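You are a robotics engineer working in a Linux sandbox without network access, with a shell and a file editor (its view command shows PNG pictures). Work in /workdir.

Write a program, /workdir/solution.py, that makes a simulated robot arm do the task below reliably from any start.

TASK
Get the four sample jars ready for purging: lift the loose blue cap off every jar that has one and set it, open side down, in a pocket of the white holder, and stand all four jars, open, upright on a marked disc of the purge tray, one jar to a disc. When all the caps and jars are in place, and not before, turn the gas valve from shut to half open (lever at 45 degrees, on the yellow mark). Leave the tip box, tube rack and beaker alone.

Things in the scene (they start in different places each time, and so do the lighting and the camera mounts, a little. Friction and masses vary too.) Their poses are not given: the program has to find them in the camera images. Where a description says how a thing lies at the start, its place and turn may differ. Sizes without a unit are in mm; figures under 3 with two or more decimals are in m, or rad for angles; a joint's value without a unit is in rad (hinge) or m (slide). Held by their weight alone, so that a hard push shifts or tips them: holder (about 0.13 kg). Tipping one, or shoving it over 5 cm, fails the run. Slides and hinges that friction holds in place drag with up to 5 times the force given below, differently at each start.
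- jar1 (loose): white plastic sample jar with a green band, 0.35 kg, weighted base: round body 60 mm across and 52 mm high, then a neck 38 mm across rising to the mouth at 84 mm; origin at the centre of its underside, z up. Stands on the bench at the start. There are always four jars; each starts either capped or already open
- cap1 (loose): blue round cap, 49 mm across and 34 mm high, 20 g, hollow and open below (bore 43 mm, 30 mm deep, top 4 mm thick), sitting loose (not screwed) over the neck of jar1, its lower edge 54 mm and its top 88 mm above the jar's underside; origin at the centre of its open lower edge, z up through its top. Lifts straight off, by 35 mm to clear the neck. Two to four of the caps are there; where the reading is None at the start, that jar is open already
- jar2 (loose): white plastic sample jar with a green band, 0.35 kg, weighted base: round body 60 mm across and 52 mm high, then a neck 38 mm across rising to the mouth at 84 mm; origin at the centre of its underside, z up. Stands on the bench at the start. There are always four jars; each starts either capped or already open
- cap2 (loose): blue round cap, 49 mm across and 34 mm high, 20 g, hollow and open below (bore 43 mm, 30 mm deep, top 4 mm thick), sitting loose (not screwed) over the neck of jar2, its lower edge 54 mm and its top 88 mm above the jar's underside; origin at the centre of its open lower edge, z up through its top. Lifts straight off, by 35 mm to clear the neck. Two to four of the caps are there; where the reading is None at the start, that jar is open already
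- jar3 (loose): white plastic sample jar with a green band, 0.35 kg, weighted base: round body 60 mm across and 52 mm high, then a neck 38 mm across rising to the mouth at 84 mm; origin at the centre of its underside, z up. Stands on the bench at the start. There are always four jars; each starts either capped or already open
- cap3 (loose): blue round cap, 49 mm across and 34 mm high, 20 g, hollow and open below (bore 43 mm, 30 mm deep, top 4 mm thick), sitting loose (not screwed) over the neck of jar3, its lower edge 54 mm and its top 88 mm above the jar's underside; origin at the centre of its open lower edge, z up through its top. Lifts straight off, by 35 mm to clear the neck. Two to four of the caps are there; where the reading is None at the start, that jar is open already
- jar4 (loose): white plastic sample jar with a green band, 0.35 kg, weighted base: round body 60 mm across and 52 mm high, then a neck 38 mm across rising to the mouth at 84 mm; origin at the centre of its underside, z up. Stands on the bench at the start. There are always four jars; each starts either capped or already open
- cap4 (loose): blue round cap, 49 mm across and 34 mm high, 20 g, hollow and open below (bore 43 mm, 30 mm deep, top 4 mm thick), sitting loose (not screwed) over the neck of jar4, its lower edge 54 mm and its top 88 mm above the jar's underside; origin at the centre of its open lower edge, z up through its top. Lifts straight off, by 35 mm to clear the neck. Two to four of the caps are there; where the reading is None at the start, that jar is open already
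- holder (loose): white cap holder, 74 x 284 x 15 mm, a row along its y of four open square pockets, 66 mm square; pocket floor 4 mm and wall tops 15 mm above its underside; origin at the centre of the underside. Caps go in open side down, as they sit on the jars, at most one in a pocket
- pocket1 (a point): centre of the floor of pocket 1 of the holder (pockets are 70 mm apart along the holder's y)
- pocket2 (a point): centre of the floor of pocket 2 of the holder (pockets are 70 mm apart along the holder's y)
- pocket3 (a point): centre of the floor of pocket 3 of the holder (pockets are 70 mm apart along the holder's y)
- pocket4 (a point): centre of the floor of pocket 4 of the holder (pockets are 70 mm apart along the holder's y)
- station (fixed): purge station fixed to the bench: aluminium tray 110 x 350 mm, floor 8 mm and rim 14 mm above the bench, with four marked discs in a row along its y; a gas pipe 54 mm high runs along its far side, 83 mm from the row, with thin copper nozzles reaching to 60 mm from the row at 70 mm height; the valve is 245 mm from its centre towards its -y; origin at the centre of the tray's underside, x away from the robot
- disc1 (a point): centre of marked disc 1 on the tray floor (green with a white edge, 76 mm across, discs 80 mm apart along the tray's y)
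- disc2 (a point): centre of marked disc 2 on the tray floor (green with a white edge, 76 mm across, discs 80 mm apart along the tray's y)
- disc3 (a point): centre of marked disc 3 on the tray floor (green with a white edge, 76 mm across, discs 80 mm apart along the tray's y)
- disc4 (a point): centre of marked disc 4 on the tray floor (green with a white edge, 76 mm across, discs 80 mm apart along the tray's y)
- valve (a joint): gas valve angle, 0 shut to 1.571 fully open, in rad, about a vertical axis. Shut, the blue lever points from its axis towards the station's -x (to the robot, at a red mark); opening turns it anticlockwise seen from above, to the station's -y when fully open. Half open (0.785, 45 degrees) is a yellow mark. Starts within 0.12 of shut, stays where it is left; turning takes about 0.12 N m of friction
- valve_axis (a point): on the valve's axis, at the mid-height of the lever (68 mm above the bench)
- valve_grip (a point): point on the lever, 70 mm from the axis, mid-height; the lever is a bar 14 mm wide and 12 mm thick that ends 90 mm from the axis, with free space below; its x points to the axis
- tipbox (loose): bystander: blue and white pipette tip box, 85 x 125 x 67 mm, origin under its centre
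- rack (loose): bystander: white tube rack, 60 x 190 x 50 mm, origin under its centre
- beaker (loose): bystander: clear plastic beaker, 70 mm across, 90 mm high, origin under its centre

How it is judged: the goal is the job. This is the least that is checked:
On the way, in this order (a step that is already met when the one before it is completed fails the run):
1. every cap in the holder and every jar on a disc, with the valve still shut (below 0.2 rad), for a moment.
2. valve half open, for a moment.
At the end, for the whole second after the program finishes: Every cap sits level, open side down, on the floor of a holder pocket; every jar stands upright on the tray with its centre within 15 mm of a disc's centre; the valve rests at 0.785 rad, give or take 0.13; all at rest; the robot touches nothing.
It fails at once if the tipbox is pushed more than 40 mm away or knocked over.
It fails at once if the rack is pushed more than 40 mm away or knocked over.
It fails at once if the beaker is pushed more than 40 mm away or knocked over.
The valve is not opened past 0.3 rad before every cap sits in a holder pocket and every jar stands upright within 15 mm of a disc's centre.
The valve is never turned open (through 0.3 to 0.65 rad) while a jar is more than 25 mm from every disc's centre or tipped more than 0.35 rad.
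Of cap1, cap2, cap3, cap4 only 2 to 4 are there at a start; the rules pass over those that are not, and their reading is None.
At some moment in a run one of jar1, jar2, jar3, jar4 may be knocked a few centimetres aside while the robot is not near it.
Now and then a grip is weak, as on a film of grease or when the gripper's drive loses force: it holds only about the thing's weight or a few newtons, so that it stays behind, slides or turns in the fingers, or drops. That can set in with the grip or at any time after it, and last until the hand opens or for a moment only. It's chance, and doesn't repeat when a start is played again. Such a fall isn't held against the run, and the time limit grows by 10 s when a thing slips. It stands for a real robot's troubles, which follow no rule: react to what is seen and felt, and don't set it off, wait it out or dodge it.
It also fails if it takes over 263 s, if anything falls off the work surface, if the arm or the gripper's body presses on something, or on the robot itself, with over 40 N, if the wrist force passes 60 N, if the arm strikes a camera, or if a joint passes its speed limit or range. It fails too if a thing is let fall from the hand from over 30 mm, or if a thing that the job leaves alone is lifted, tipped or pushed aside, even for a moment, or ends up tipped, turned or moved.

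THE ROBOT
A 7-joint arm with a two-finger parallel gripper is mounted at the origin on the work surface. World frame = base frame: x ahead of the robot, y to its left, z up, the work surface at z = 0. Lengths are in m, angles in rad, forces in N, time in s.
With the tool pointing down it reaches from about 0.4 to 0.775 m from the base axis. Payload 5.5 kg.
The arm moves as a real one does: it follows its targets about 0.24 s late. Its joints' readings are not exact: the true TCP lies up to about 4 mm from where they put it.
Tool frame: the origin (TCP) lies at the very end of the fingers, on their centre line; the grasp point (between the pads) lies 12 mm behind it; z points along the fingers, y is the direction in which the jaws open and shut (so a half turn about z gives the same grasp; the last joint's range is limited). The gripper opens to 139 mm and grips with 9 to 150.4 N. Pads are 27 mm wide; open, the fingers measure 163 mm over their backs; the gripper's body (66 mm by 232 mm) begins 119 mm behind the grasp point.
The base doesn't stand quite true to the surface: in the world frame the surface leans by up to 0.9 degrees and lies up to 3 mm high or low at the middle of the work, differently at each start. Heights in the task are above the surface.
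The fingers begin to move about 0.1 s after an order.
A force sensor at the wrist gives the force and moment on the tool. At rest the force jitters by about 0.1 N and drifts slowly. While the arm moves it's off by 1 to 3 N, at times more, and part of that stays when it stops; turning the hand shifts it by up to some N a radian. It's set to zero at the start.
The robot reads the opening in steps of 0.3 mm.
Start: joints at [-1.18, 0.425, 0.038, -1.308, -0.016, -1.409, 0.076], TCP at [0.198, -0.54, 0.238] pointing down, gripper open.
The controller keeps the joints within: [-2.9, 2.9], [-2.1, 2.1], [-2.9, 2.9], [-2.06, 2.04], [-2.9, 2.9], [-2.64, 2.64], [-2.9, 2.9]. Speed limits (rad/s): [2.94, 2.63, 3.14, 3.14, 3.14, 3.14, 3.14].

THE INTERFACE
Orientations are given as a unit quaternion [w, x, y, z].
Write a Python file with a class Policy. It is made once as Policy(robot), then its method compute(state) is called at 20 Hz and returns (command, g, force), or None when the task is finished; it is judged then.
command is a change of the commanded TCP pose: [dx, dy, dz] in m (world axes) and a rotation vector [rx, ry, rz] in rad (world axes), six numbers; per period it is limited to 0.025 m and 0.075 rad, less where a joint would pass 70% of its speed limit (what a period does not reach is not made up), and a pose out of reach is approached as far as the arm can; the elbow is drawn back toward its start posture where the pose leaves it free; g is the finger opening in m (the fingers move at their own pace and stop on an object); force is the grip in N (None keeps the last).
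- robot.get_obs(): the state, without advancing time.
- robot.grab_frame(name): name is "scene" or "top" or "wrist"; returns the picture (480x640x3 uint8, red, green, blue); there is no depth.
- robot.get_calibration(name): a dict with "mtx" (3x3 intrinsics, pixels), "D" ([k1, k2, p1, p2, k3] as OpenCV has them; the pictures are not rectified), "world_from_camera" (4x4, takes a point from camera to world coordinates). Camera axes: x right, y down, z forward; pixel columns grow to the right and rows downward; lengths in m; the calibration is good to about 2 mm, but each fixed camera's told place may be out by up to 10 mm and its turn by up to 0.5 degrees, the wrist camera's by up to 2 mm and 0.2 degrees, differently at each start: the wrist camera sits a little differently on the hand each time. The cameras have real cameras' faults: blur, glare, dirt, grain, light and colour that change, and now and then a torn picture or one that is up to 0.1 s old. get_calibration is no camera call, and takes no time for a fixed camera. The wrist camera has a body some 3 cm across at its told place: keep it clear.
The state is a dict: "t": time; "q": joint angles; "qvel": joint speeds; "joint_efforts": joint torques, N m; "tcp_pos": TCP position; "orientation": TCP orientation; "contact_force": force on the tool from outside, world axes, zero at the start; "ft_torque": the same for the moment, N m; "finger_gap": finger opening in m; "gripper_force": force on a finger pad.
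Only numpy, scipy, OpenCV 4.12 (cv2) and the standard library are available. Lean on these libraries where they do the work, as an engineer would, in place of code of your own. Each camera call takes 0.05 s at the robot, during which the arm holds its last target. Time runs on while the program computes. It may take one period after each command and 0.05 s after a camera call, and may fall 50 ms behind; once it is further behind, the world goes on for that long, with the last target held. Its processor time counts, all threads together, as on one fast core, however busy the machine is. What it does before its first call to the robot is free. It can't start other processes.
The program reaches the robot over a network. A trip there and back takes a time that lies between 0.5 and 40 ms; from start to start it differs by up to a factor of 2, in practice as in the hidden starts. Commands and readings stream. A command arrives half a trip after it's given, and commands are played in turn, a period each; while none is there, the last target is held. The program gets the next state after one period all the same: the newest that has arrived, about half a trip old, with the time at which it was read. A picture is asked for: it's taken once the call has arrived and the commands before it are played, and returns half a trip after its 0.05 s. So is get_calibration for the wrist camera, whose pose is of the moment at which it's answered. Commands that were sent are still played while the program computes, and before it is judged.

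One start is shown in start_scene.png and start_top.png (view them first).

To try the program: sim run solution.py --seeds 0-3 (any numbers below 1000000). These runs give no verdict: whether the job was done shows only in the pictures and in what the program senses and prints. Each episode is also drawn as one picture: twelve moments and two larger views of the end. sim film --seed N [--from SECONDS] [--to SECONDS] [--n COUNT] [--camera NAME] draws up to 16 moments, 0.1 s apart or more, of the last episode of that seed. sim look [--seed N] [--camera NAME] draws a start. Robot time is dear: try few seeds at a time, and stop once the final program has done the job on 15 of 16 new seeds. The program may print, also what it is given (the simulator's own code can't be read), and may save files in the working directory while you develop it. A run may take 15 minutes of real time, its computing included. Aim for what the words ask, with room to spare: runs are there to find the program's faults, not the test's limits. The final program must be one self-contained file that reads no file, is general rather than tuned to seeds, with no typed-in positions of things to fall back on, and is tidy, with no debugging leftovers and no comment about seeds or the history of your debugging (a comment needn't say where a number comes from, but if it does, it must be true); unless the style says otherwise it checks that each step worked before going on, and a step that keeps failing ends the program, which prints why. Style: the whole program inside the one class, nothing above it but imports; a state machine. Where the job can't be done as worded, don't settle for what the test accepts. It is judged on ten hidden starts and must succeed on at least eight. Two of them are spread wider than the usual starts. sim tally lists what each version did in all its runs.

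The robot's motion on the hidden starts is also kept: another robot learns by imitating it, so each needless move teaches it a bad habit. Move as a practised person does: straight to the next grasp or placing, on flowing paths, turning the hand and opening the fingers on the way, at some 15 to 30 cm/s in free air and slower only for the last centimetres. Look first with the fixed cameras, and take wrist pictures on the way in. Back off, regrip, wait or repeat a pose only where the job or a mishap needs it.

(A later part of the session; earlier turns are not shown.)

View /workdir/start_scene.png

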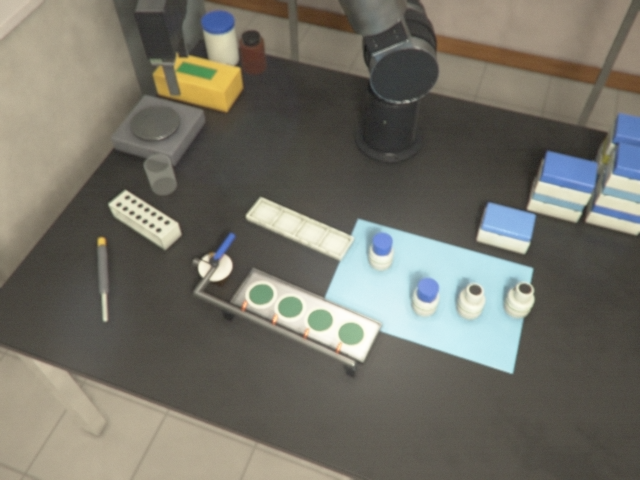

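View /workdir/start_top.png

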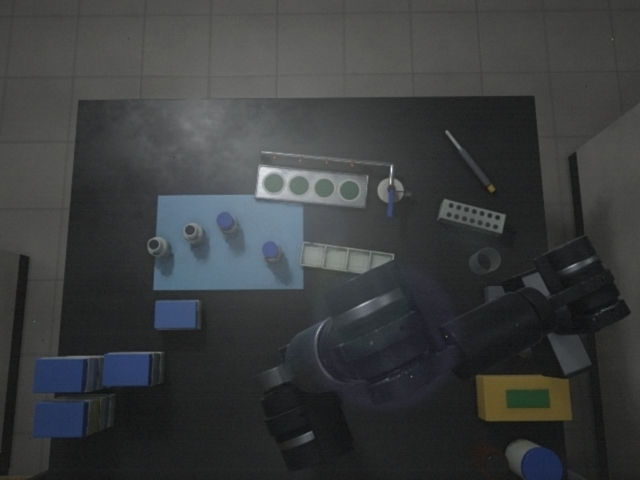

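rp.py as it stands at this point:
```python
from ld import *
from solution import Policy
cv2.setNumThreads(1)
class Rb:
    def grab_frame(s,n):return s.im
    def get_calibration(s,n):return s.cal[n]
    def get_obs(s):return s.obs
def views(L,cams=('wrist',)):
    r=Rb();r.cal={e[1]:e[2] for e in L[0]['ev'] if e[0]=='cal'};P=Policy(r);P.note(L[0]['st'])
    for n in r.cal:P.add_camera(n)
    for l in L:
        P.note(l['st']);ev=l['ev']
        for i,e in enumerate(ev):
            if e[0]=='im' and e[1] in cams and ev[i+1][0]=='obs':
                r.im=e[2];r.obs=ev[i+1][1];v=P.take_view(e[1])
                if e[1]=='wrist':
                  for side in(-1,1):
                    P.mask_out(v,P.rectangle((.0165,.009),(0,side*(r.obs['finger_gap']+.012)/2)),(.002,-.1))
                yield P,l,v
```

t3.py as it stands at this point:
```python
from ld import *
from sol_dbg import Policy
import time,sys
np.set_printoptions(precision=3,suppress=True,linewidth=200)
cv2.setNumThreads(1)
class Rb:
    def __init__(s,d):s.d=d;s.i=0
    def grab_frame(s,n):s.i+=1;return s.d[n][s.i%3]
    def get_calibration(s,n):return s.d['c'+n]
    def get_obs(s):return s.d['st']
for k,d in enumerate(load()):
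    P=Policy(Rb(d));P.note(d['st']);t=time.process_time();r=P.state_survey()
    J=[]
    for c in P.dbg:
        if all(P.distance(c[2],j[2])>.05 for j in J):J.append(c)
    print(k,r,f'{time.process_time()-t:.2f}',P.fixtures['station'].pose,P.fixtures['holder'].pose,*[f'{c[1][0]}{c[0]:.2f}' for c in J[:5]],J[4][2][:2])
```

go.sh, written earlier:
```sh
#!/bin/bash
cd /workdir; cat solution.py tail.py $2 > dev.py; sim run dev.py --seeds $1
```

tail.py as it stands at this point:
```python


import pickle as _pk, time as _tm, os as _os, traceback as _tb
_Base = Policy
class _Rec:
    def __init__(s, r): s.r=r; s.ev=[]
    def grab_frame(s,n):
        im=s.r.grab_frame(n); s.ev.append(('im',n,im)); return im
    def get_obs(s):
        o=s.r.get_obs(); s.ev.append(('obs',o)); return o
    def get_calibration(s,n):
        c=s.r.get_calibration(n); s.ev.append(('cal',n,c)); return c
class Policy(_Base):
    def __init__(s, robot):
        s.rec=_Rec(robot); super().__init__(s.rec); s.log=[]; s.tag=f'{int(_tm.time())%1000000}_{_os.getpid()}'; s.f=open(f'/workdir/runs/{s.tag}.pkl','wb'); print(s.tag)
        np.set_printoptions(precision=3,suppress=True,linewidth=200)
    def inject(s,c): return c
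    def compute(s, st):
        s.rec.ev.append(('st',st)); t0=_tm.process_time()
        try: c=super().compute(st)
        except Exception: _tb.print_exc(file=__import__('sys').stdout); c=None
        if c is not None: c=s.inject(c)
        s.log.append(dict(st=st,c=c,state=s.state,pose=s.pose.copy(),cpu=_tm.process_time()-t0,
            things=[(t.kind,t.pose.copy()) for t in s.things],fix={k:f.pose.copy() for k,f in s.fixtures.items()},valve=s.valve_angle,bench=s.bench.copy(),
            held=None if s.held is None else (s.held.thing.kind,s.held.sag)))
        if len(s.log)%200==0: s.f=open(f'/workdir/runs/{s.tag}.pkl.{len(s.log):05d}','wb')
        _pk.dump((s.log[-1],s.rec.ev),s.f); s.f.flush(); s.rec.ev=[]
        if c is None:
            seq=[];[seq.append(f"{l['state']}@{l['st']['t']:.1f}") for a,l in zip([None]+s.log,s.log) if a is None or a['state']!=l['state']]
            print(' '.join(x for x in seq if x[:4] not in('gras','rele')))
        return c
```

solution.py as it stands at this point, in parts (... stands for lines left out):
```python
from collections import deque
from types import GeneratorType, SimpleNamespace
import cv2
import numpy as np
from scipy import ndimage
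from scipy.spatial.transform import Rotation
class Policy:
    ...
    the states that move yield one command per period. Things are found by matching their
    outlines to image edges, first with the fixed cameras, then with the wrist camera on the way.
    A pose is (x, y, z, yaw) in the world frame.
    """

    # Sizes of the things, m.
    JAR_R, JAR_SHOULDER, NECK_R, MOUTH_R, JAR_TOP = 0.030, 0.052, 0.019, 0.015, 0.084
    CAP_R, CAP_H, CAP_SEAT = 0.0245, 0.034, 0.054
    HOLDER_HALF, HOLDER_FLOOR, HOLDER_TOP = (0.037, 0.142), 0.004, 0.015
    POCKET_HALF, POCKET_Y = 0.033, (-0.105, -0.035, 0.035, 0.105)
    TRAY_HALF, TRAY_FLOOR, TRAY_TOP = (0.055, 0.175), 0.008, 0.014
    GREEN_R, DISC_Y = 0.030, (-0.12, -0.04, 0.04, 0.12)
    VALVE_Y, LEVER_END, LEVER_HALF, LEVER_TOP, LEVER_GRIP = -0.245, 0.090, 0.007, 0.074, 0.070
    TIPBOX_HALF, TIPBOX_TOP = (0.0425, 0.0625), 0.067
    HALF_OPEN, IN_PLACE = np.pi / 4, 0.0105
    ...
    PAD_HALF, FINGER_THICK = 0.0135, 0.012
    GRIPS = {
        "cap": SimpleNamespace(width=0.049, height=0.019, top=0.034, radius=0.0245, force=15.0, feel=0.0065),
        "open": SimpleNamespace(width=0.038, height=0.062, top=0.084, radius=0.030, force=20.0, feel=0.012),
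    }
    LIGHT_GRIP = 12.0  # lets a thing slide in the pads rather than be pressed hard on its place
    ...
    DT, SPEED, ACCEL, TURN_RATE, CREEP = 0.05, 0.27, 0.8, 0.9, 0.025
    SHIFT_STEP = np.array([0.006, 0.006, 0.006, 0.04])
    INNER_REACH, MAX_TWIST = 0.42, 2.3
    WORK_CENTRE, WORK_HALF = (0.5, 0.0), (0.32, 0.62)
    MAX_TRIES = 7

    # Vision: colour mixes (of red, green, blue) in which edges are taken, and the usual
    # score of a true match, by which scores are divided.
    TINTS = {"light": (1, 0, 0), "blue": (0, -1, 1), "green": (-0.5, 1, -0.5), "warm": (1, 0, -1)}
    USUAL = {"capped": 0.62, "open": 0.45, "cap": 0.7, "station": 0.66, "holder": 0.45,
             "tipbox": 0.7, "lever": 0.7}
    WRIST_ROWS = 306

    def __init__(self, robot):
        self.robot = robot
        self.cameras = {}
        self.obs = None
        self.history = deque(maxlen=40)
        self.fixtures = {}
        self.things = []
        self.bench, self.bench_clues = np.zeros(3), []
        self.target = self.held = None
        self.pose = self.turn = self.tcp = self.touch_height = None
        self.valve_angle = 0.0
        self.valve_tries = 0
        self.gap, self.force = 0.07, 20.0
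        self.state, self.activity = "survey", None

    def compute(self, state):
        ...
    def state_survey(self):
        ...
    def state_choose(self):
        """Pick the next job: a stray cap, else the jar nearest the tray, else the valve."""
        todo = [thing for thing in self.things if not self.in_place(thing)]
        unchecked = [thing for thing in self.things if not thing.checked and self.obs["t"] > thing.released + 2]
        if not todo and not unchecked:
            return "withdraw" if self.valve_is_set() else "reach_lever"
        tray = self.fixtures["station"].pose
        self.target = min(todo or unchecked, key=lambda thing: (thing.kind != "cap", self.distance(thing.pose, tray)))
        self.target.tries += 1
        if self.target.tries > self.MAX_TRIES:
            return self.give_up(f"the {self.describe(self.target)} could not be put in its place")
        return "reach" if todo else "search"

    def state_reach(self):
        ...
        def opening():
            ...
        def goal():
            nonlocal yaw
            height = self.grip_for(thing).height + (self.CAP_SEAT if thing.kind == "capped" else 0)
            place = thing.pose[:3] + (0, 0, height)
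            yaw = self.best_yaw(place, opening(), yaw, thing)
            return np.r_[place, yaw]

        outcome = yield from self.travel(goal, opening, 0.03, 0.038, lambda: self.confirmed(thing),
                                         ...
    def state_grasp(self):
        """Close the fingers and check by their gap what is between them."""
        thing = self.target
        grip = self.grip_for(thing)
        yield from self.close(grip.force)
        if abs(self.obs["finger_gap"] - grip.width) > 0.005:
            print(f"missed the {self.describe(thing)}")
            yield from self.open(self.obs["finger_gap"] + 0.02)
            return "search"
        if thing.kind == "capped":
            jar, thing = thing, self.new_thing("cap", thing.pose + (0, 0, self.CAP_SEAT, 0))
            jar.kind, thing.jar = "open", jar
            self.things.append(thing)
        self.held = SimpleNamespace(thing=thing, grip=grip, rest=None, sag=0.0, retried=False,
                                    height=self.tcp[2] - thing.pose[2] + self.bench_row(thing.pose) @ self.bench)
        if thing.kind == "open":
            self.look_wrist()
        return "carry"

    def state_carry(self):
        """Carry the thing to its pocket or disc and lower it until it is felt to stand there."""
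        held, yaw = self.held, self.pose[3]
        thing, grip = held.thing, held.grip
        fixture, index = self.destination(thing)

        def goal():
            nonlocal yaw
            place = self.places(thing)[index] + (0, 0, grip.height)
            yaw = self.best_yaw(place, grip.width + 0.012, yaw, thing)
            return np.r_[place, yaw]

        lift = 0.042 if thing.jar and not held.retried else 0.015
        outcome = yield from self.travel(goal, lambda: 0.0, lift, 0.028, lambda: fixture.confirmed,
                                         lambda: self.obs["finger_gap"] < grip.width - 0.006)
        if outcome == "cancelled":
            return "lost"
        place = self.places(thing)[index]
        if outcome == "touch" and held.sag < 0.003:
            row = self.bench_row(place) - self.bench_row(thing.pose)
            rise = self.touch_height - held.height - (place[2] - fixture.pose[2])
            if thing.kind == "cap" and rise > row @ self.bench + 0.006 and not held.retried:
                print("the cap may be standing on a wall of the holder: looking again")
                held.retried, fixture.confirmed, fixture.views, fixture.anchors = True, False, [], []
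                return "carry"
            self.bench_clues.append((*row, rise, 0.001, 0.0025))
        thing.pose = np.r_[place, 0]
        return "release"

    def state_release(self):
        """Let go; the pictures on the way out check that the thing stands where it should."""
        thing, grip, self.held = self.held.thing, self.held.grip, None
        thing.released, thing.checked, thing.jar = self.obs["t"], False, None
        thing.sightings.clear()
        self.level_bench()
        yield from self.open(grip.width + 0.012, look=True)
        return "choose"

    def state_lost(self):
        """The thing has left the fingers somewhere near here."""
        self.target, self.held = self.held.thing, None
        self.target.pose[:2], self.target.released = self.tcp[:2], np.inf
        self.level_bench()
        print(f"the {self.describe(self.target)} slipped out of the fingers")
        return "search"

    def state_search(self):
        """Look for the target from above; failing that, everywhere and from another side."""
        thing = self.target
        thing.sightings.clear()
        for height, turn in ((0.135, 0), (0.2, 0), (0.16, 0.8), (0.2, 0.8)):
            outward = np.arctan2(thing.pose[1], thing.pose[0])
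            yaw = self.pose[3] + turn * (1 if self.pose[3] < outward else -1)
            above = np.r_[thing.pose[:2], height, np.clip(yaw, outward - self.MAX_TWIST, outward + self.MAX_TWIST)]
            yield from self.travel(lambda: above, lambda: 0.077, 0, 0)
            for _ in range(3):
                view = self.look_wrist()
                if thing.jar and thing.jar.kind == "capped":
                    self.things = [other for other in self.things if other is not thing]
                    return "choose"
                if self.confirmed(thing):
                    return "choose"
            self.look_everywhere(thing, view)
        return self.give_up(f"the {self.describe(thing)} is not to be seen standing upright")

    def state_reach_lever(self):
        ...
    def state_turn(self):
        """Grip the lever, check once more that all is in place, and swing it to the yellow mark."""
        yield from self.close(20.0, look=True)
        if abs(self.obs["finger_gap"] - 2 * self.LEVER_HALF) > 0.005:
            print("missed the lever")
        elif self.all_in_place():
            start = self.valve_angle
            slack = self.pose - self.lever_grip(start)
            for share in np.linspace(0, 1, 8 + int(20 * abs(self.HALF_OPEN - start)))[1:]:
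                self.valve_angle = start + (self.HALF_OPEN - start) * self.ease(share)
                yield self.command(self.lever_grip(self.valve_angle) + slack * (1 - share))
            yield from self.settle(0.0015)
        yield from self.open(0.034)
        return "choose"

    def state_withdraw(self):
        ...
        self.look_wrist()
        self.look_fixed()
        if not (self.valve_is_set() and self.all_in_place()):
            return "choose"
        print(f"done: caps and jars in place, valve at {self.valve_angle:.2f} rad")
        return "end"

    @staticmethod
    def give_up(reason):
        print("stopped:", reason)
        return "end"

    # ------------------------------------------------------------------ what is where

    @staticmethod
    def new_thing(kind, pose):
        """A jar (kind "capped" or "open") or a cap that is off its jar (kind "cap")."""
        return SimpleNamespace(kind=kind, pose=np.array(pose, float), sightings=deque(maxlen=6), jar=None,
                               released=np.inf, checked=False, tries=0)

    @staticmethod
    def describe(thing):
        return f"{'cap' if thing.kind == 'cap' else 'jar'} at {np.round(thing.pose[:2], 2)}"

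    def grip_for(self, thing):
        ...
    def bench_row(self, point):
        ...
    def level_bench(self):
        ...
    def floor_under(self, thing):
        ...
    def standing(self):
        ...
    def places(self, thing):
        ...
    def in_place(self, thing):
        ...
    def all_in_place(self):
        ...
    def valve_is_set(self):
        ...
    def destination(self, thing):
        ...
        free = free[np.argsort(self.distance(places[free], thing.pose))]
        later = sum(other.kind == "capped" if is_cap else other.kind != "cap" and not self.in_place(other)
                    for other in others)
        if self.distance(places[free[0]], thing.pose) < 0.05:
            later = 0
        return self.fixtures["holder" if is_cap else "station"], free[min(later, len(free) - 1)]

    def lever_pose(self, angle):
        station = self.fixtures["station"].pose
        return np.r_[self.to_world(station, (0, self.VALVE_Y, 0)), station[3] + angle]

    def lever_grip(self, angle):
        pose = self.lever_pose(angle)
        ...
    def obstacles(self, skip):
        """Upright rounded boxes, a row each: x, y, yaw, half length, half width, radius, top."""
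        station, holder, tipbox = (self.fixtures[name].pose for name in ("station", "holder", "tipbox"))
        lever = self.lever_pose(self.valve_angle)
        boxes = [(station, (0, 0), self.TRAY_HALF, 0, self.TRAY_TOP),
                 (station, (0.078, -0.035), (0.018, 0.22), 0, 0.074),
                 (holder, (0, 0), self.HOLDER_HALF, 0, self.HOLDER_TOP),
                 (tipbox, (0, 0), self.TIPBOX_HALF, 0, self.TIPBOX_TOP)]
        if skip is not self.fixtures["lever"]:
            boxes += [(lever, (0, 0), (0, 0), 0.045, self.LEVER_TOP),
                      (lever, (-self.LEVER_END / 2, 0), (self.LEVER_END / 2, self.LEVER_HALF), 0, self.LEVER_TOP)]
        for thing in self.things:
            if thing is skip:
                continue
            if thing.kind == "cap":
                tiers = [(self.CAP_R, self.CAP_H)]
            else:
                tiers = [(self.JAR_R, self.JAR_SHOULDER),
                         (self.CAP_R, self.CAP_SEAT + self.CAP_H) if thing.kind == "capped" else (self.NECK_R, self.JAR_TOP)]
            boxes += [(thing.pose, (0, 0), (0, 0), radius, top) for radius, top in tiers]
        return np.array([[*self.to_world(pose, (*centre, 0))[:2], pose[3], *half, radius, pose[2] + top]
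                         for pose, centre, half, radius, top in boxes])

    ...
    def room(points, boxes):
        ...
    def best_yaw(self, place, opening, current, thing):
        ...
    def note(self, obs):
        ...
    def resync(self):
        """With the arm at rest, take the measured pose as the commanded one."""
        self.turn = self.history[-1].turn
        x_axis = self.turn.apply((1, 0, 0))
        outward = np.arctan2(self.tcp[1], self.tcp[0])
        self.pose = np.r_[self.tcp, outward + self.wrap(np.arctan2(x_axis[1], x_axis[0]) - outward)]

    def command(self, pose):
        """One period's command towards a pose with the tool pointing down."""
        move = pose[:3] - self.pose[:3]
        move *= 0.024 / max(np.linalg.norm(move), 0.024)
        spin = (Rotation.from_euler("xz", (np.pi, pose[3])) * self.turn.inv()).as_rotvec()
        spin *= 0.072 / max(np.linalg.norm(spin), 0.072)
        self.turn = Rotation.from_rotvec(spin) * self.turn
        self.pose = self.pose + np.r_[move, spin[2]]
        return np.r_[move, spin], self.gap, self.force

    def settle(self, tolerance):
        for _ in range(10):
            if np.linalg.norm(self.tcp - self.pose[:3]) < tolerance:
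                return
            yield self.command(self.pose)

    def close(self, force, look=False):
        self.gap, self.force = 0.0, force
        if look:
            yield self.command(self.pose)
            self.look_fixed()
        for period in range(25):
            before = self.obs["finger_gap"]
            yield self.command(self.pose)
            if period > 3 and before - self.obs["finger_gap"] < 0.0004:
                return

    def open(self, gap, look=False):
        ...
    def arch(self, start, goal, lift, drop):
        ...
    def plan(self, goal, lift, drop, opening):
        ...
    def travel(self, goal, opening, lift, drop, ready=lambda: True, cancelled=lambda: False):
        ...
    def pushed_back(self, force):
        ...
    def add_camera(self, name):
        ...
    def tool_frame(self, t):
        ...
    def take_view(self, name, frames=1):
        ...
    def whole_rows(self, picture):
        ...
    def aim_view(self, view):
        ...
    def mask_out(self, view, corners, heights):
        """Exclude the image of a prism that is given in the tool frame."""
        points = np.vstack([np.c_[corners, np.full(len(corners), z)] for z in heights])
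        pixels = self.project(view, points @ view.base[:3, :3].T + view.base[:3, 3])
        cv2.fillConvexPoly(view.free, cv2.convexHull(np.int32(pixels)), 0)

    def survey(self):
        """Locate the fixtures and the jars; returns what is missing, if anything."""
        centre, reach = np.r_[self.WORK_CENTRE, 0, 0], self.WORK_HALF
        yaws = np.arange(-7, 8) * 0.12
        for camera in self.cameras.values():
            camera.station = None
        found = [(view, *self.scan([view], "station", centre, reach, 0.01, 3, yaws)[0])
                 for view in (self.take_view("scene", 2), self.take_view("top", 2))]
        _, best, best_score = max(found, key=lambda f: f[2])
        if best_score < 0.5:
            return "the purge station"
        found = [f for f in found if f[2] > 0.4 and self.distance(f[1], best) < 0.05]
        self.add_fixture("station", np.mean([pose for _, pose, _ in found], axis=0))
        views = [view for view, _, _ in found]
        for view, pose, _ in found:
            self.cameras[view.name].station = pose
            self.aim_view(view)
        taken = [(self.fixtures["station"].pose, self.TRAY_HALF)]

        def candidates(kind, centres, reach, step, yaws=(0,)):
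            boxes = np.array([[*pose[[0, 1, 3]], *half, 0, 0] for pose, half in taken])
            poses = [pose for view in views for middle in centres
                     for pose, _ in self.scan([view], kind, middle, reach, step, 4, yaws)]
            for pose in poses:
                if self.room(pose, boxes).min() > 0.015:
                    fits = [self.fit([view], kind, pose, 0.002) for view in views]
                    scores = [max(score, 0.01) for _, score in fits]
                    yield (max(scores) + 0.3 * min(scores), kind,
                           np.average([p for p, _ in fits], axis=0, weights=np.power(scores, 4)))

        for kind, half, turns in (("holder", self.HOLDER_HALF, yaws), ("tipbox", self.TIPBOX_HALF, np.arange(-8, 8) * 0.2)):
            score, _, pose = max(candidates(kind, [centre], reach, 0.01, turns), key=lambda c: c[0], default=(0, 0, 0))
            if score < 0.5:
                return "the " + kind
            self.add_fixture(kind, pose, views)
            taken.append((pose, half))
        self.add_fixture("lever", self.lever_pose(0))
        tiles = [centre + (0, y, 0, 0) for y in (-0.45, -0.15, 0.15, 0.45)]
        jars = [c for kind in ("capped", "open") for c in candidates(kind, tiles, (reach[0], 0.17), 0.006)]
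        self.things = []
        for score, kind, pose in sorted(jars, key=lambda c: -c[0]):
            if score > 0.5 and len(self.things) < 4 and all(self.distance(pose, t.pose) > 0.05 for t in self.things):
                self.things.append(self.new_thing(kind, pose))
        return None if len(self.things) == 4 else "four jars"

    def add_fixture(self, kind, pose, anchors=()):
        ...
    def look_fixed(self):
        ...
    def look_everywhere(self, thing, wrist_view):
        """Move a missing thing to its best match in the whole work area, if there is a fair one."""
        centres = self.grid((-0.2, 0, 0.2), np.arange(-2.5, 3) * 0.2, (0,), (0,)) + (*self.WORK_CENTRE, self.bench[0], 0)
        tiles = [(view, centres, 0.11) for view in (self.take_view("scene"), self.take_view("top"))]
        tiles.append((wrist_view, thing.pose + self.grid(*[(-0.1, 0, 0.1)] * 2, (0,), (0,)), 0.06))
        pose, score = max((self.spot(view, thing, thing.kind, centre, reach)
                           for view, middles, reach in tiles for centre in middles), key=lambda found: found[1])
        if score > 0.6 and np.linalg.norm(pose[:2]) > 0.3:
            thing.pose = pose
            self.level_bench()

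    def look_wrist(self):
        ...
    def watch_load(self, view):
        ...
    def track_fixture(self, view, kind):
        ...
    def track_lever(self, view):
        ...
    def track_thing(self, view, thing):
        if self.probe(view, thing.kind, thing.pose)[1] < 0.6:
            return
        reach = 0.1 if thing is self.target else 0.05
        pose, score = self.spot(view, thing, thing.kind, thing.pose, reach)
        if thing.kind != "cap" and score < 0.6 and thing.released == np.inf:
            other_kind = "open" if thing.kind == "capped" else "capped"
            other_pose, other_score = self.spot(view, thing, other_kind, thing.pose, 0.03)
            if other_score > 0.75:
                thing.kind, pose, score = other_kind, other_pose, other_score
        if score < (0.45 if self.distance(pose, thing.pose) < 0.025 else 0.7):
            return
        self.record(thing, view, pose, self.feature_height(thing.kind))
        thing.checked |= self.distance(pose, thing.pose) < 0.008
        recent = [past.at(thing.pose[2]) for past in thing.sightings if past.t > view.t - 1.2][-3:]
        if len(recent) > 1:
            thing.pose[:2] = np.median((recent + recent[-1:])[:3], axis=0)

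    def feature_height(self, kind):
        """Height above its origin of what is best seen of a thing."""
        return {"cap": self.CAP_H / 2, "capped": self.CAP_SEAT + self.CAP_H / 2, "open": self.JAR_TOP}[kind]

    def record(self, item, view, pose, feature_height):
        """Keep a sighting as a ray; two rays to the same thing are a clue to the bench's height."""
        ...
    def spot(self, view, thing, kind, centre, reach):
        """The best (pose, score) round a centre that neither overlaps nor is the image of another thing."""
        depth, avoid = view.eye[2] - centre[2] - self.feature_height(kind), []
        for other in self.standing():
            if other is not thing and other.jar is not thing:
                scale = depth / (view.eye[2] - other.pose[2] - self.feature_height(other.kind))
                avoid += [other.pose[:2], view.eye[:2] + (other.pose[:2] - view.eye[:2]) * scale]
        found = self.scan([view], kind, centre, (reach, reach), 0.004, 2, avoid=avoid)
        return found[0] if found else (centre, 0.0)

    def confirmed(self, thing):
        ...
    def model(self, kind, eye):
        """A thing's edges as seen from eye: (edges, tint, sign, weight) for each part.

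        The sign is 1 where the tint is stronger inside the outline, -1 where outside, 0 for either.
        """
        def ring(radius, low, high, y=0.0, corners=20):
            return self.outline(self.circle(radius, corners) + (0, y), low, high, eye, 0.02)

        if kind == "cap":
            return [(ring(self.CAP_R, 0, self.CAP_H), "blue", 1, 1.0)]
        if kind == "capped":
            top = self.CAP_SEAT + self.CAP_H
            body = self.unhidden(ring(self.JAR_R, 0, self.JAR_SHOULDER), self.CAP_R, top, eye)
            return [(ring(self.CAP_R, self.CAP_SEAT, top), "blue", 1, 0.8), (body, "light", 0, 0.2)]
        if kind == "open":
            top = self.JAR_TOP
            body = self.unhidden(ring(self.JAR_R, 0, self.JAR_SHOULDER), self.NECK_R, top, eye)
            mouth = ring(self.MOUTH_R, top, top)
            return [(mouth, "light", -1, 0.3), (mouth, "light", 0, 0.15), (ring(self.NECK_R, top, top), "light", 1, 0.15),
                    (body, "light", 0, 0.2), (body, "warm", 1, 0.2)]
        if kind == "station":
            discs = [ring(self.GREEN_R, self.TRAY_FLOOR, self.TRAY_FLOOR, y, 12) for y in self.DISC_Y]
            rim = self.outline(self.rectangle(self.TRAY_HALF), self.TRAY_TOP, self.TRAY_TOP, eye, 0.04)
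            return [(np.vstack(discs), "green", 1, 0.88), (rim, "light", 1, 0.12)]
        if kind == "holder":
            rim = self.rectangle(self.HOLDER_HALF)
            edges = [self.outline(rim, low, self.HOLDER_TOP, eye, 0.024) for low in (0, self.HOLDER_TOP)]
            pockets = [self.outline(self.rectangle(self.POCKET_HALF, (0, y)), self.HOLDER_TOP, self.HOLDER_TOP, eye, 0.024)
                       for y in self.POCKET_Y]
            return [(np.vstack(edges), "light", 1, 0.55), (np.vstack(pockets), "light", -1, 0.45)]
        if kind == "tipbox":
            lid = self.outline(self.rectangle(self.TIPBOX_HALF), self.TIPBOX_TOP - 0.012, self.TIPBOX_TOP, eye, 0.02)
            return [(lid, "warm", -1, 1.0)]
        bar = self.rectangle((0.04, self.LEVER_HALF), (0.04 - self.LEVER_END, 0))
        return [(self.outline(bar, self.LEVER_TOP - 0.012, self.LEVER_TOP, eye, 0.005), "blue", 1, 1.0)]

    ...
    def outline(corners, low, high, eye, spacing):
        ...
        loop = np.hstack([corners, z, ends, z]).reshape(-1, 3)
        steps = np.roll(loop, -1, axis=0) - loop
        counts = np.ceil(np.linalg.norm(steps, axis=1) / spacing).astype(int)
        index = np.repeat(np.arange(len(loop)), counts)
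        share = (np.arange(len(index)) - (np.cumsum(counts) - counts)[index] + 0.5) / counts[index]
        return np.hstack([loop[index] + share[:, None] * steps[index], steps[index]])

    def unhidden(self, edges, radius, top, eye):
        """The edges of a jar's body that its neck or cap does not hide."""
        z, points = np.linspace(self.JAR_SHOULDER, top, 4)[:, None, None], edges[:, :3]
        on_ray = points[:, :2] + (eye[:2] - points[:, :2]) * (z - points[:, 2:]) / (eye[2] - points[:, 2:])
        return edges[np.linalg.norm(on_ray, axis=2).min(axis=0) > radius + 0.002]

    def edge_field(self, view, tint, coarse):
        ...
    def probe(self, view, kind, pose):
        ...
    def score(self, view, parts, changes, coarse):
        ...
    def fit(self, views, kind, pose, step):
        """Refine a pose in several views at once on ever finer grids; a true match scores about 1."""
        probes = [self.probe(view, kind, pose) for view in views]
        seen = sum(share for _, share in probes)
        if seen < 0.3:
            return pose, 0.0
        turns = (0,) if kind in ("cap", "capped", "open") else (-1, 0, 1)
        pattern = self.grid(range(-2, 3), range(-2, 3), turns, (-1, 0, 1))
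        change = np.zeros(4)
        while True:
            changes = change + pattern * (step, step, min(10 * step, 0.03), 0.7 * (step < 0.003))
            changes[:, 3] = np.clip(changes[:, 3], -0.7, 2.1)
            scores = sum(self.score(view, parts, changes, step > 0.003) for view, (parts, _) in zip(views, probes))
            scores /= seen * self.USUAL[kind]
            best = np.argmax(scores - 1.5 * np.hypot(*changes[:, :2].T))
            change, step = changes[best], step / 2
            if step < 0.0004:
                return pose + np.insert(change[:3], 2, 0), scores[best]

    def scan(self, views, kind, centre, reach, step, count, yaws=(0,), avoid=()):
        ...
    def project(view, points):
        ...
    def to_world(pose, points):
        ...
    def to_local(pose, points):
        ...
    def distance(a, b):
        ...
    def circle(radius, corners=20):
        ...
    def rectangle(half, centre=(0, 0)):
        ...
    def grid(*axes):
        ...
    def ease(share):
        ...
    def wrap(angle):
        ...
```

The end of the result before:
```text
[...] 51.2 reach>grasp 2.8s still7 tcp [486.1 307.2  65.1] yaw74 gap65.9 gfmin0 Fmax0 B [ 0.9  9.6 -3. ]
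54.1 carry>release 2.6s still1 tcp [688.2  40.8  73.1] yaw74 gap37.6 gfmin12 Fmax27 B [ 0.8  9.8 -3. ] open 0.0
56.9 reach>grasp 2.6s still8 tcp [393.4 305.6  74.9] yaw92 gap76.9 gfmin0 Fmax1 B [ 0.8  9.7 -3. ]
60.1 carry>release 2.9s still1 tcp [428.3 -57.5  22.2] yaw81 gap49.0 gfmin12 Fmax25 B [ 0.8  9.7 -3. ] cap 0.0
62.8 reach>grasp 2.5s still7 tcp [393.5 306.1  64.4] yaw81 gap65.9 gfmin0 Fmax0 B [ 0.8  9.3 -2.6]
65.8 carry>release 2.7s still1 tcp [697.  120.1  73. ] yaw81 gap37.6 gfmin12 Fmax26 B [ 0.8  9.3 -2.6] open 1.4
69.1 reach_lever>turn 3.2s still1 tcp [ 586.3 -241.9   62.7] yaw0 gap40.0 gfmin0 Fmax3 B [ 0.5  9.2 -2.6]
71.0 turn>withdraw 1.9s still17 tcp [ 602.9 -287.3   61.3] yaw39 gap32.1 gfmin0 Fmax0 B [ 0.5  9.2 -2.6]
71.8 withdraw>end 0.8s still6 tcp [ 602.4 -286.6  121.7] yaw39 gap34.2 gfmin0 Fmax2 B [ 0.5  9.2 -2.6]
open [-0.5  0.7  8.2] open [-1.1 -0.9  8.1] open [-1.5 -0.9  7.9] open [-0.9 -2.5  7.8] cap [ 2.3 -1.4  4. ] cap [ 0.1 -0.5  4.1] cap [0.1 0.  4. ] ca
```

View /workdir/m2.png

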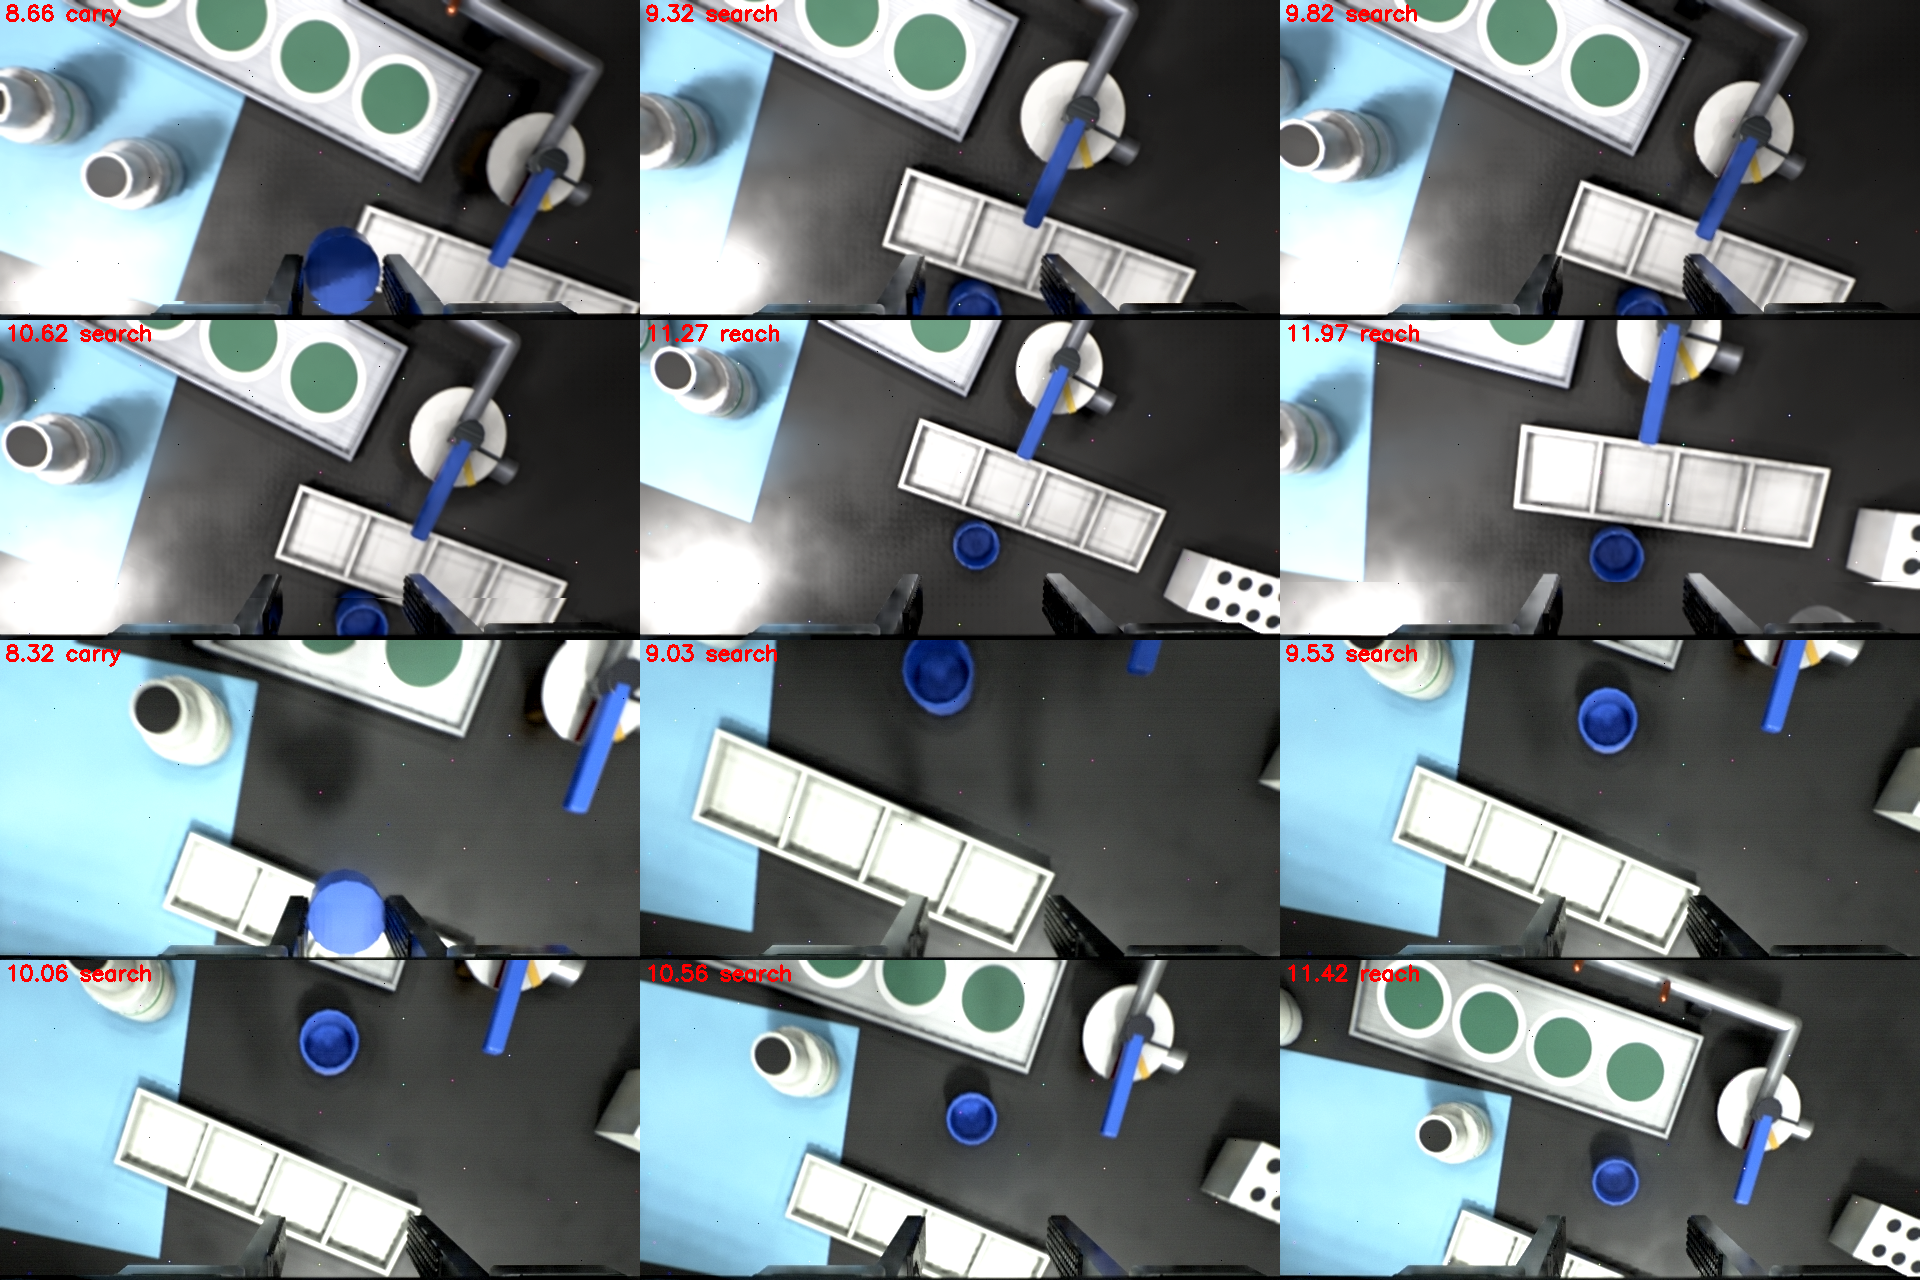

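```bash
cd /workdir; python3 - <<'E'
s=open('solution.py').read()
def rep(a,b):
    global s
    assert s.count(a)==1,a
    s=s.replace(a,b)
def between(a,b,c):
    global s
    i=s.index(a);j=s.index(b,i);s=s[:i]+c+s[j:]
between("    @staticmethod\n    def outline","    def unhidden",'''    def outline(self, corners, low, high, eye, spacing):
        """Silhouette of an upright prism seen from eye."""
        return self.silhouette(self.prism(corners, (low, high)), eye, spacing)

    @staticmethod
    def silhouette(vertices, eye, spacing):
        """Rows of a point and its anticlockwise tangent round a convex body seen from eye."""
        rays = np.float32(1000 * (vertices[:, :2] - eye[:2]) / (eye[2] - vertices[:, 2:]))
        loop = vertices[cv2.convexHull(rays, returnPoints=False)[:, 0]]
        steps = np.roll(loop, -1, axis=0) - loop
        counts = np.ceil(np.linalg.norm(steps, axis=1) / spacing).astype(int)
        index = np.repeat(np.arange(len(loop)), counts)
        share = (np.arange(len(index)) - (np.cumsum(counts) - counts)[index] + 0.5) / counts[index]
        return np.hstack([loop[index] + share[:, None] * steps[index], steps[index]])

''')
rep("""    @staticmethod
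    def grid(""","""    @staticmethod
    def prism(corners, heights):
        return np.vstack([np.column_stack([corners, np.full(len(corners), z)]) for z in heights])

    @staticmethod
    def grid(""")
rep("""        points = np.vstack([np.c_[corners, np.full(len(corners), z)] for z in heights])
        pixels = self.project(view, points @""","""        pixels = self.project(view, self.prism(corners, heights) @""")
rep("""        if kind == "capped":
            top =""","""        if kind == "bore":
            return [(ring(self.BORE_R, self.CAP_H, self.CAP_H), tint, -1, 0.5) for tint in ("blue", "light")]
        if kind == "lying":
            ends = self.prism(self.circle(self.CAP_R) + (0, self.CAP_R), (-self.CAP_H / 2, self.CAP_H / 2))
            return [(self.silhouette(ends[:, (2, 0, 1)], eye, 0.008), "blue", 1, 1.0)]
        if kind == "capped":
            top =""")
rep("CAP_R, CAP_H, CAP_SEAT = 0.0245, 0.034, 0.054","CAP_R, BORE_R, CAP_H, CAP_SEAT = 0.0245, 0.0215, 0.034, 0.054")
rep('"cap": 0.7, "station": 0.66, "holder": 0.45,\n             "tipbox"','"cap": 0.7, "lying": 0.7, "bore": 0.4,\n             "station": 0.66, "holder": 0.45, "tipbox"')
rep('if kind in ("cap", "capped", "open") else','if kind in ("cap", "bore", "capped", "open") else')
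open('solution.py','w').write(s)
E
cat > t8.py <<'E'
from rp import *
for tag,a,b in(('223643_20508',10.5,12.6),('223642_20509',10,12.2),('223642_20509',30,62),('223543_11852',8,50),('223055_28726',8,50)):
  out=[]
  for P,l,v in views(run(tag)):
    if not a<v.t<b or l['held']:continue
    for k,p in l['things'][(5 if a==30 else 0):]:
      if k=='cap' and P.probe(v,'cap',p)[1]>.85:
        q,s=P.scan([v],'cap',p,(.02,.02),.004,1)[0]
        s2=P.scan([v],'lying',p,(.02,.02),.004,1,np.arange(24)*.131)[0][1]
        out.append(f"{s:.2f}/{s2:.2f}/b{P.fit([v],'bore',q,.0008)[1]:.2f}")
  print(tag,*out)
E
python3 t8.py; OMP_NUM_THREADS=1 python3 t3.py >/dev/null
```

```text
223643_20508 1.13/0.71/b0.49 1.14/0.53/b0.49 1.17/0.54/b0.48 1.15/0.54/b0.50
223642_20509 1.20/0.46/b0.89 1.22/0.48/b0.78 1.22/0.44/b0.61 1.14/0.53/b0.62 1.14/0.54/b0.59 1.11/0.54/b0.63 1.10/0.56/b0.74
223642_20509
223543_11852 1.01/0.70/b-0.12 0.98/0.65/b0.10
223055_28726 1.11/0.58/b0.18 1.02/0.61/b0.10 1.00/0.66/b0.15
```

```bash
cd /workdir; python3 - <<'E'
s=open('solution.py').read()
def rep(a,b):
    global s
    assert s.count(a)==1,a
    s=s.replace(a,b)
def between(a,b,c):
    global s
    i=s.index(a);j=s.index(b,i);s=s[:i]+c+s[j:]
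rep("""        self.target = min(todo or unchecked, key=lambda thing: (thing.kind != "cap", self.distance(thing.pose, tray)))
""","""
        def urgency(thing):
            can_wait = thing.quarter_turns > 0 and self.floor_under(thing) == 0
            return can_wait, thing.kind != "cap", self.distance(thing.pose, tray)

        self.target = min(todo or unchecked, key=urgency)
""")
rep('''else the jar nearest the tray, else the valve."""''','''else the jar nearest the tray, else the valve.

        A cap that has tumbled on to the bench waits until the jars have left room to turn it over.
        """''')
rep("""            yaw = self.best_yaw(place, opening(), yaw, thing)
            return np.r_[place, yaw]

        outcome = yield from self.travel(goal, opening""","""            if thing.quarter_turns == 1:
                outward = np.arctan2(place[1], place[0])
                yaw = outward + self.wrap(2 * (thing.pose[3] - outward)) / 2
            else:
                yaw = self.best_yaw(place, opening(), yaw, thing)
            return np.r_[place, yaw]

        outcome = yield from self.travel(goal, opening""")
rep("""            self.look_wrist()
        return "carry"
""","""            self.look_wrist()
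        return "set_aside" if thing.quarter_turns else "carry"
""")
rep("""lambda: fixture.confirmed,
                                         lambda: self.obs["finger_gap"] < grip.width - 0.006)""","""lambda: fixture.confirmed, self.dropped)""")
rep("""    def state_lost(self):""",'''    def state_set_aside(self):
        """Set a tumbled cap down where the hand has room to tilt."""
        thing, grip = self.held.thing, self.held.grip
        spot = self.clear_spot()
        outcome = yield from self.travel(lambda: spot + (0, 0, grip.height, 0), lambda: 0.0, 0.025, 0.028,
                                         cancelled=self.dropped)
        if outcome == "cancelled":
            return "lost"
        thing.pose, thing.jar, self.held = spot, None, None
        thing.sightings.clear()
        yield from self.open(grip.width + 0.014)
        if any(other.kind != "cap" and not self.in_place(other) for other in self.things):
            return "choose"
        return "turn_over"

    def state_turn_over(self):
        """Roll the cap by quarter turns: grip it with the hand tilted one way, set it down tilted the other."""
        thing, grip = self.target, self.GRIPS["cap"]
        print(f"turning over the {self.describe(thing)}")
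        spot, slant, lifted = thing.pose.copy(), np.pi / 4, 0.040
        standing, lying = self.CAP_H / 2, self.CAP_R

        def hand(height, tilt, off_centre):
            """TCP pose for the cap's centre at a height; the pads hold it towards the end that is up when it stands."""
            local = Rotation.from_euler("y", tilt).apply((off_centre, 0, -0.004))
            return np.r_[self.to_world(spot, local + (0, 0, height)), spot[3], tilt]

        here = np.r_[self.pose, 0]
        for left in range(thing.quarter_turns, 0, -1):
            before, after, off_centre = (standing, lying, 0.004) if left == 2 else (lying, standing, -0.004)
            entry = hand(before, -slant, off_centre)
            yield from self.sweep(lambda share: here + share * (entry - here), 0.6 + 1.4 * abs(entry[4] - here[4]))
            yield from self.close(grip.force)
            if abs(self.obs["finger_gap"] - grip.width) < 0.005:
                yield from self.sweep(lambda share: hand(np.interp(share, (0, 0.15, 0.85, 1), (before, lifted, lifted, after + 0.002)),
                                                         slant * (2 * share - 1), off_centre), 3.0)
                entry = hand(after + 0.002, slant, off_centre)
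            here = entry
            yield from self.open(grip.width + 0.014)
        above = np.r_[spot[:2], 0.135, spot[3], 0]
        yield from self.sweep(lambda share: here + share * (above - here), 1.5)
        self.resync()
        return "search"

    def state_lost(self):''')
rep("""            above = np.r_[thing.pose[:2], height, np.clip(yaw, outward - self.MAX_TWIST, outward + self.MAX_TWIST)]
""","""            yaw = np.clip(yaw, outward - self.MAX_TWIST, outward + self.MAX_TWIST)
            above = np.r_[self.to_world(np.r_[thing.pose[:2], height, yaw], (-0.03 * (height > 0.15), 0, 0)), yaw]
""")
rep("""        thing.sightings.clear()
        for height""","""        thing.sightings.clear()
        thing.bores.clear()
        for height""")
rep("is not to be seen standing upright","is not to be seen, or has fallen over")
rep("released=np.inf, checked=False, tries=0)","released=np.inf, checked=False, tries=0, quarter_turns=0, bores=deque(maxlen=4))")
rep('''(kind "cap")."""''','''(kind "cap").

        A cap lacks one quarter turn when it lies on its side, and two when its open side is up.
        """''')
rep("""    def lever_pose(self""",'''    def clear_spot(self):
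        """Of the places where the jars stood, the one with most room, turned so that the hand tilts sideways."""
        points = np.vstack([self.jar_starts, np.mean(self.jar_starts, axis=0)])
        outward = np.arctan2(points[:, 1], points[:, 0])
        radii = np.clip(np.linalg.norm(points, axis=1), 0.5, 0.62)
        spots = np.column_stack([radii * np.cos(outward), radii * np.sin(outward), 0 * radii, outward + np.pi / 2])
        boxes = self.obstacles(self.held.thing)
        swing = self.grid(np.linspace(-0.17, 0.17, 7), np.linspace(-0.12, 0.12, 5), (0,))
        tall = boxes[boxes[:, 6] > self.LEVER_TOP - 0.01]
        spot = max(spots, key=lambda spot: min(self.room(spot, boxes).min() - 0.09,
                                               self.room(self.to_world(spot, swing), tall).min() + 0.04))
        spot[2] = self.bench_row(spot) @ self.bench
        return spot

    def lever_pose(self''')
rep("tall = boxes[boxes[:, 6] > self.LEVER_TOP - 0.01]","tall = boxes[np.argsort(boxes[:, 6])[-1:]] if False else boxes[boxes[:, 6] > self.TIPBOX_TOP - 0.01]")
rep("tall = boxes[np.argsort(boxes[:, 6])[-1:]] if False else boxes","tall = boxes")
rep("        return None if len(self.things) == 4","        self.jar_starts = [thing.pose[:2].copy() for thing in self.things]\n        return None if len(self.things) == 4")
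rep("        self.things = []\n        self.bench","        self.things, self.jar_starts = [], []\n        self.bench")
rep("tiers = [(self.CAP_R, self.CAP_H)]","tiers = [(self.JAR_R, 2 * self.CAP_R) if thing.quarter_turns == 1 else (self.CAP_R, self.CAP_H)]")
rep('''    def command(self, pose):
        """One period's command towards a pose with the tool pointing down."""''','''    def command(self, pose, tilt=0.0):
        """One period's command towards a pose; the tool points down unless tilted about the jaws' axis."""''')
rep("""Rotation.from_euler("xz", (np.pi, pose[3]))""","""Rotation.from_euler("xyz", (np.pi, tilt, pose[3]))""")
rep("""        self.pose = self.pose + np.r_[move, spin[2]]
""","""        self.pose, self.tilt = self.pose + np.r_[move, spin[2]], tilt
""")
rep("def command(self, pose, tilt=0.0):","def command(self, pose, tilt=None):")
rep("        move = pose[:3] - self.pose[:3]\n","        self.tilt = self.tilt if tilt is None else tilt\n        move = pose[:3] - self.pose[:3]\n")
rep("(np.pi, tilt, pose[3])","(np.pi, self.tilt, pose[3])")
rep("self.pose, self.tilt = self.pose + np.r_[move, spin[2]], tilt","self.pose = self.pose + np.r_[move, spin[2]]")
rep("self.gap, self.force = 0.07, 20.0","self.tilt, self.gap, self.force = 0.0, 0.07, 20.0")
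rep("""    def close(self""",'''    def sweep(self, pose_at, duration):
        """Follow pose_at(share), a pose and a tilt, smoothly from share 0 to 1."""
        for share in self.ease(np.linspace(0, 1, int(duration / self.DT))[1:]):
            pose = pose_at(share)
            yield self.command(pose[:4], pose[4])
        yield from self.settle(0.0015)

    def dropped(self):
        return self.obs["finger_gap"] < self.held.grip.width - 0.006

    def close(self''')
between("            start = self.valve_angle\n","        yield from self.open(0.034)",'''            start, swing = self.valve_angle, self.HALF_OPEN - self.valve_angle
            slack = self.pose - self.lever_grip(start)
            yield from self.sweep(lambda share: np.r_[self.lever_grip(start + share * swing) + slack * (1 - share), 0],
                                  0.4 + abs(swing))
            self.valve_angle = self.HALF_OPEN
''')
rep("""        if score < (0.45 if self.distance(pose, thing.pose) < 0.025 else 0.7):
            return
""","""        if thing.kind == "cap" and thing.released == np.inf:
            pose, score = self.track_stray_cap(view, thing, pose, score, reach)
        if score < (0.45 if self.distance(pose, thing.pose) < 0.025 else 0.7):
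            return
""")
rep("""    def feature_height""",'''    def track_stray_cap(self, view, cap, pose, score, reach):
        """Tell which way up a dropped cap is, given its best match as a standing cap."""
        lying_pose, lying_score = self.spot(view, cap, "lying", cap.pose, reach) if score < 0.95 else (pose, 0.0)
        if max(score, lying_score) < 0.6 or self.probe(view, "cap", pose)[1] < 0.75:
            return pose, 0.0
        if lying_score > score:
            cap.quarter_turns, cap.pose[3] = 1, lying_pose[3]
            return lying_pose, lying_score
        cap.bores.append(self.fit([view], "bore", pose, 0.0008)[1])
        cap.quarter_turns = 2 if np.mean(cap.bores) > 0.33 else 0
        return pose, score

    def feature_height''')
rep("""        return {"cap": self.CAP_H / 2, "capped": self.CAP_SEAT + self.CAP_H / 2, "open": self.JAR_TOP}[kind]""",
"""        return {"capped": self.CAP_SEAT + self.CAP_H / 2, "open": self.JAR_TOP}.get(kind, self.CAP_H / 2)""")
rep("""        found = self.scan([view], kind, centre, (reach, reach), 0.004, 2, avoid=avoid)
""","""        yaws = np.arange(20) * np.pi / 20 if kind == "lying" else (0,)
        found = self.scan([view], kind, centre, (reach, reach), 0.004, 2, yaws, avoid)
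""")
rep("""        pose, score = max((self.spot(view, thing, thing.kind, centre, reach)
                           for view, middles, reach in tiles for centre in middles), key=lambda found: found[1])
""","""        kinds = ("cap", "lying") if thing.kind == "cap" else (thing.kind,)
        pose, score = max((self.spot(view, thing, kind, centre, reach) for view, middles, reach in tiles
                           for centre in middles for kind in kinds), key=lambda found: found[1])
""")
open('solution.py','w').write(s)
E
cat > inj.py <<'E'
def _inject(s,c):
    if not hasattr(s,'loose'): s.loose=0; s.fired=0
    if s.held and s.held.thing.jar and s.fired<2 and s.state=='carry':
        if s.distance(s.tcp,s.held.thing.pose)>0.14 and not s.loose:
            s.fired+=1; s.loose=3; s.w=s.held.grip.width+.002; print('inject',s.obs['t'],s.tcp)
    if s.loose>0:
        s.loose-=1
        if not s.loose: s.loose=-20
        return c[0],s.w,c[2]
    if s.loose<0: s.loose+=1
    return c
Policy.inject=_inject
E
sed -i 's/things=\[(t.kind,t.pose.copy()) for t in s.things\]/things=[(t.kind,t.pose.copy()) for t in s.things],qt=[t.quarter_turns for t in s.things]/' tail.py
./go.sh 10-11 inj.py
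```

```text
seed 10: stopped at 67.38 s: the force at the wrist passed 60 N (67.38 s, 1.15 s of it while the program computed)
  peaks (forces smoothed over 0.04 s; joint_speed as a share of its limit): {'wrist_N': 73.09, 'joint_speed': 0.37}
  printed:
    223912_12108
    inject 6.1417 [ 0.456 -0.086  0.142]
    the cap at [ 0.46 -0.19] slipped out of the fingers
    inject 27.1917 [0.524 0.187 0.134]
    the cap at [0.5  0.08] slipped out of the fingers
    turning over the cap at [0.5  0.35]
seed 11: ran (64.53 s, 0.55 s of it while the program computed)
  peaks (forces smoothed over 0.04 s; joint_speed as a share of its limit): {'wrist_N': 26.96, 'joint_speed': 0.31}
  printed:
    223912_12109
    inject 5.7167 [ 0.486 -0.072  0.115]
    the cap at [ 0.43 -0.16] slipped out of the fingers
    inject 10.6333 [0.442 0.01  0.029]
    done: caps and jars in place, valve at 0.78 rad
    reach@0.0 carry@4.5 search@6.1 reach@7.1 carry@8.9 reach@11.2 carry@13.3 reach@15.6 carry@18.5 reach@22.0 carry@25.4 reach@28.1 carry@31.0 reach@34.4 carry@36.9 reach@39.0 carry@42.1 reach@44.8 carry@47.9 reach@51.1 carry@53.9 reach_lever@56.8 turn@60.4 withdraw@62.3 end@63.1
seed 10 drawn, picture: /workdir/pics/film_49_10.png
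seed 11 drawn, picture: /workdir/pics/film_49_11.png
2 run
```

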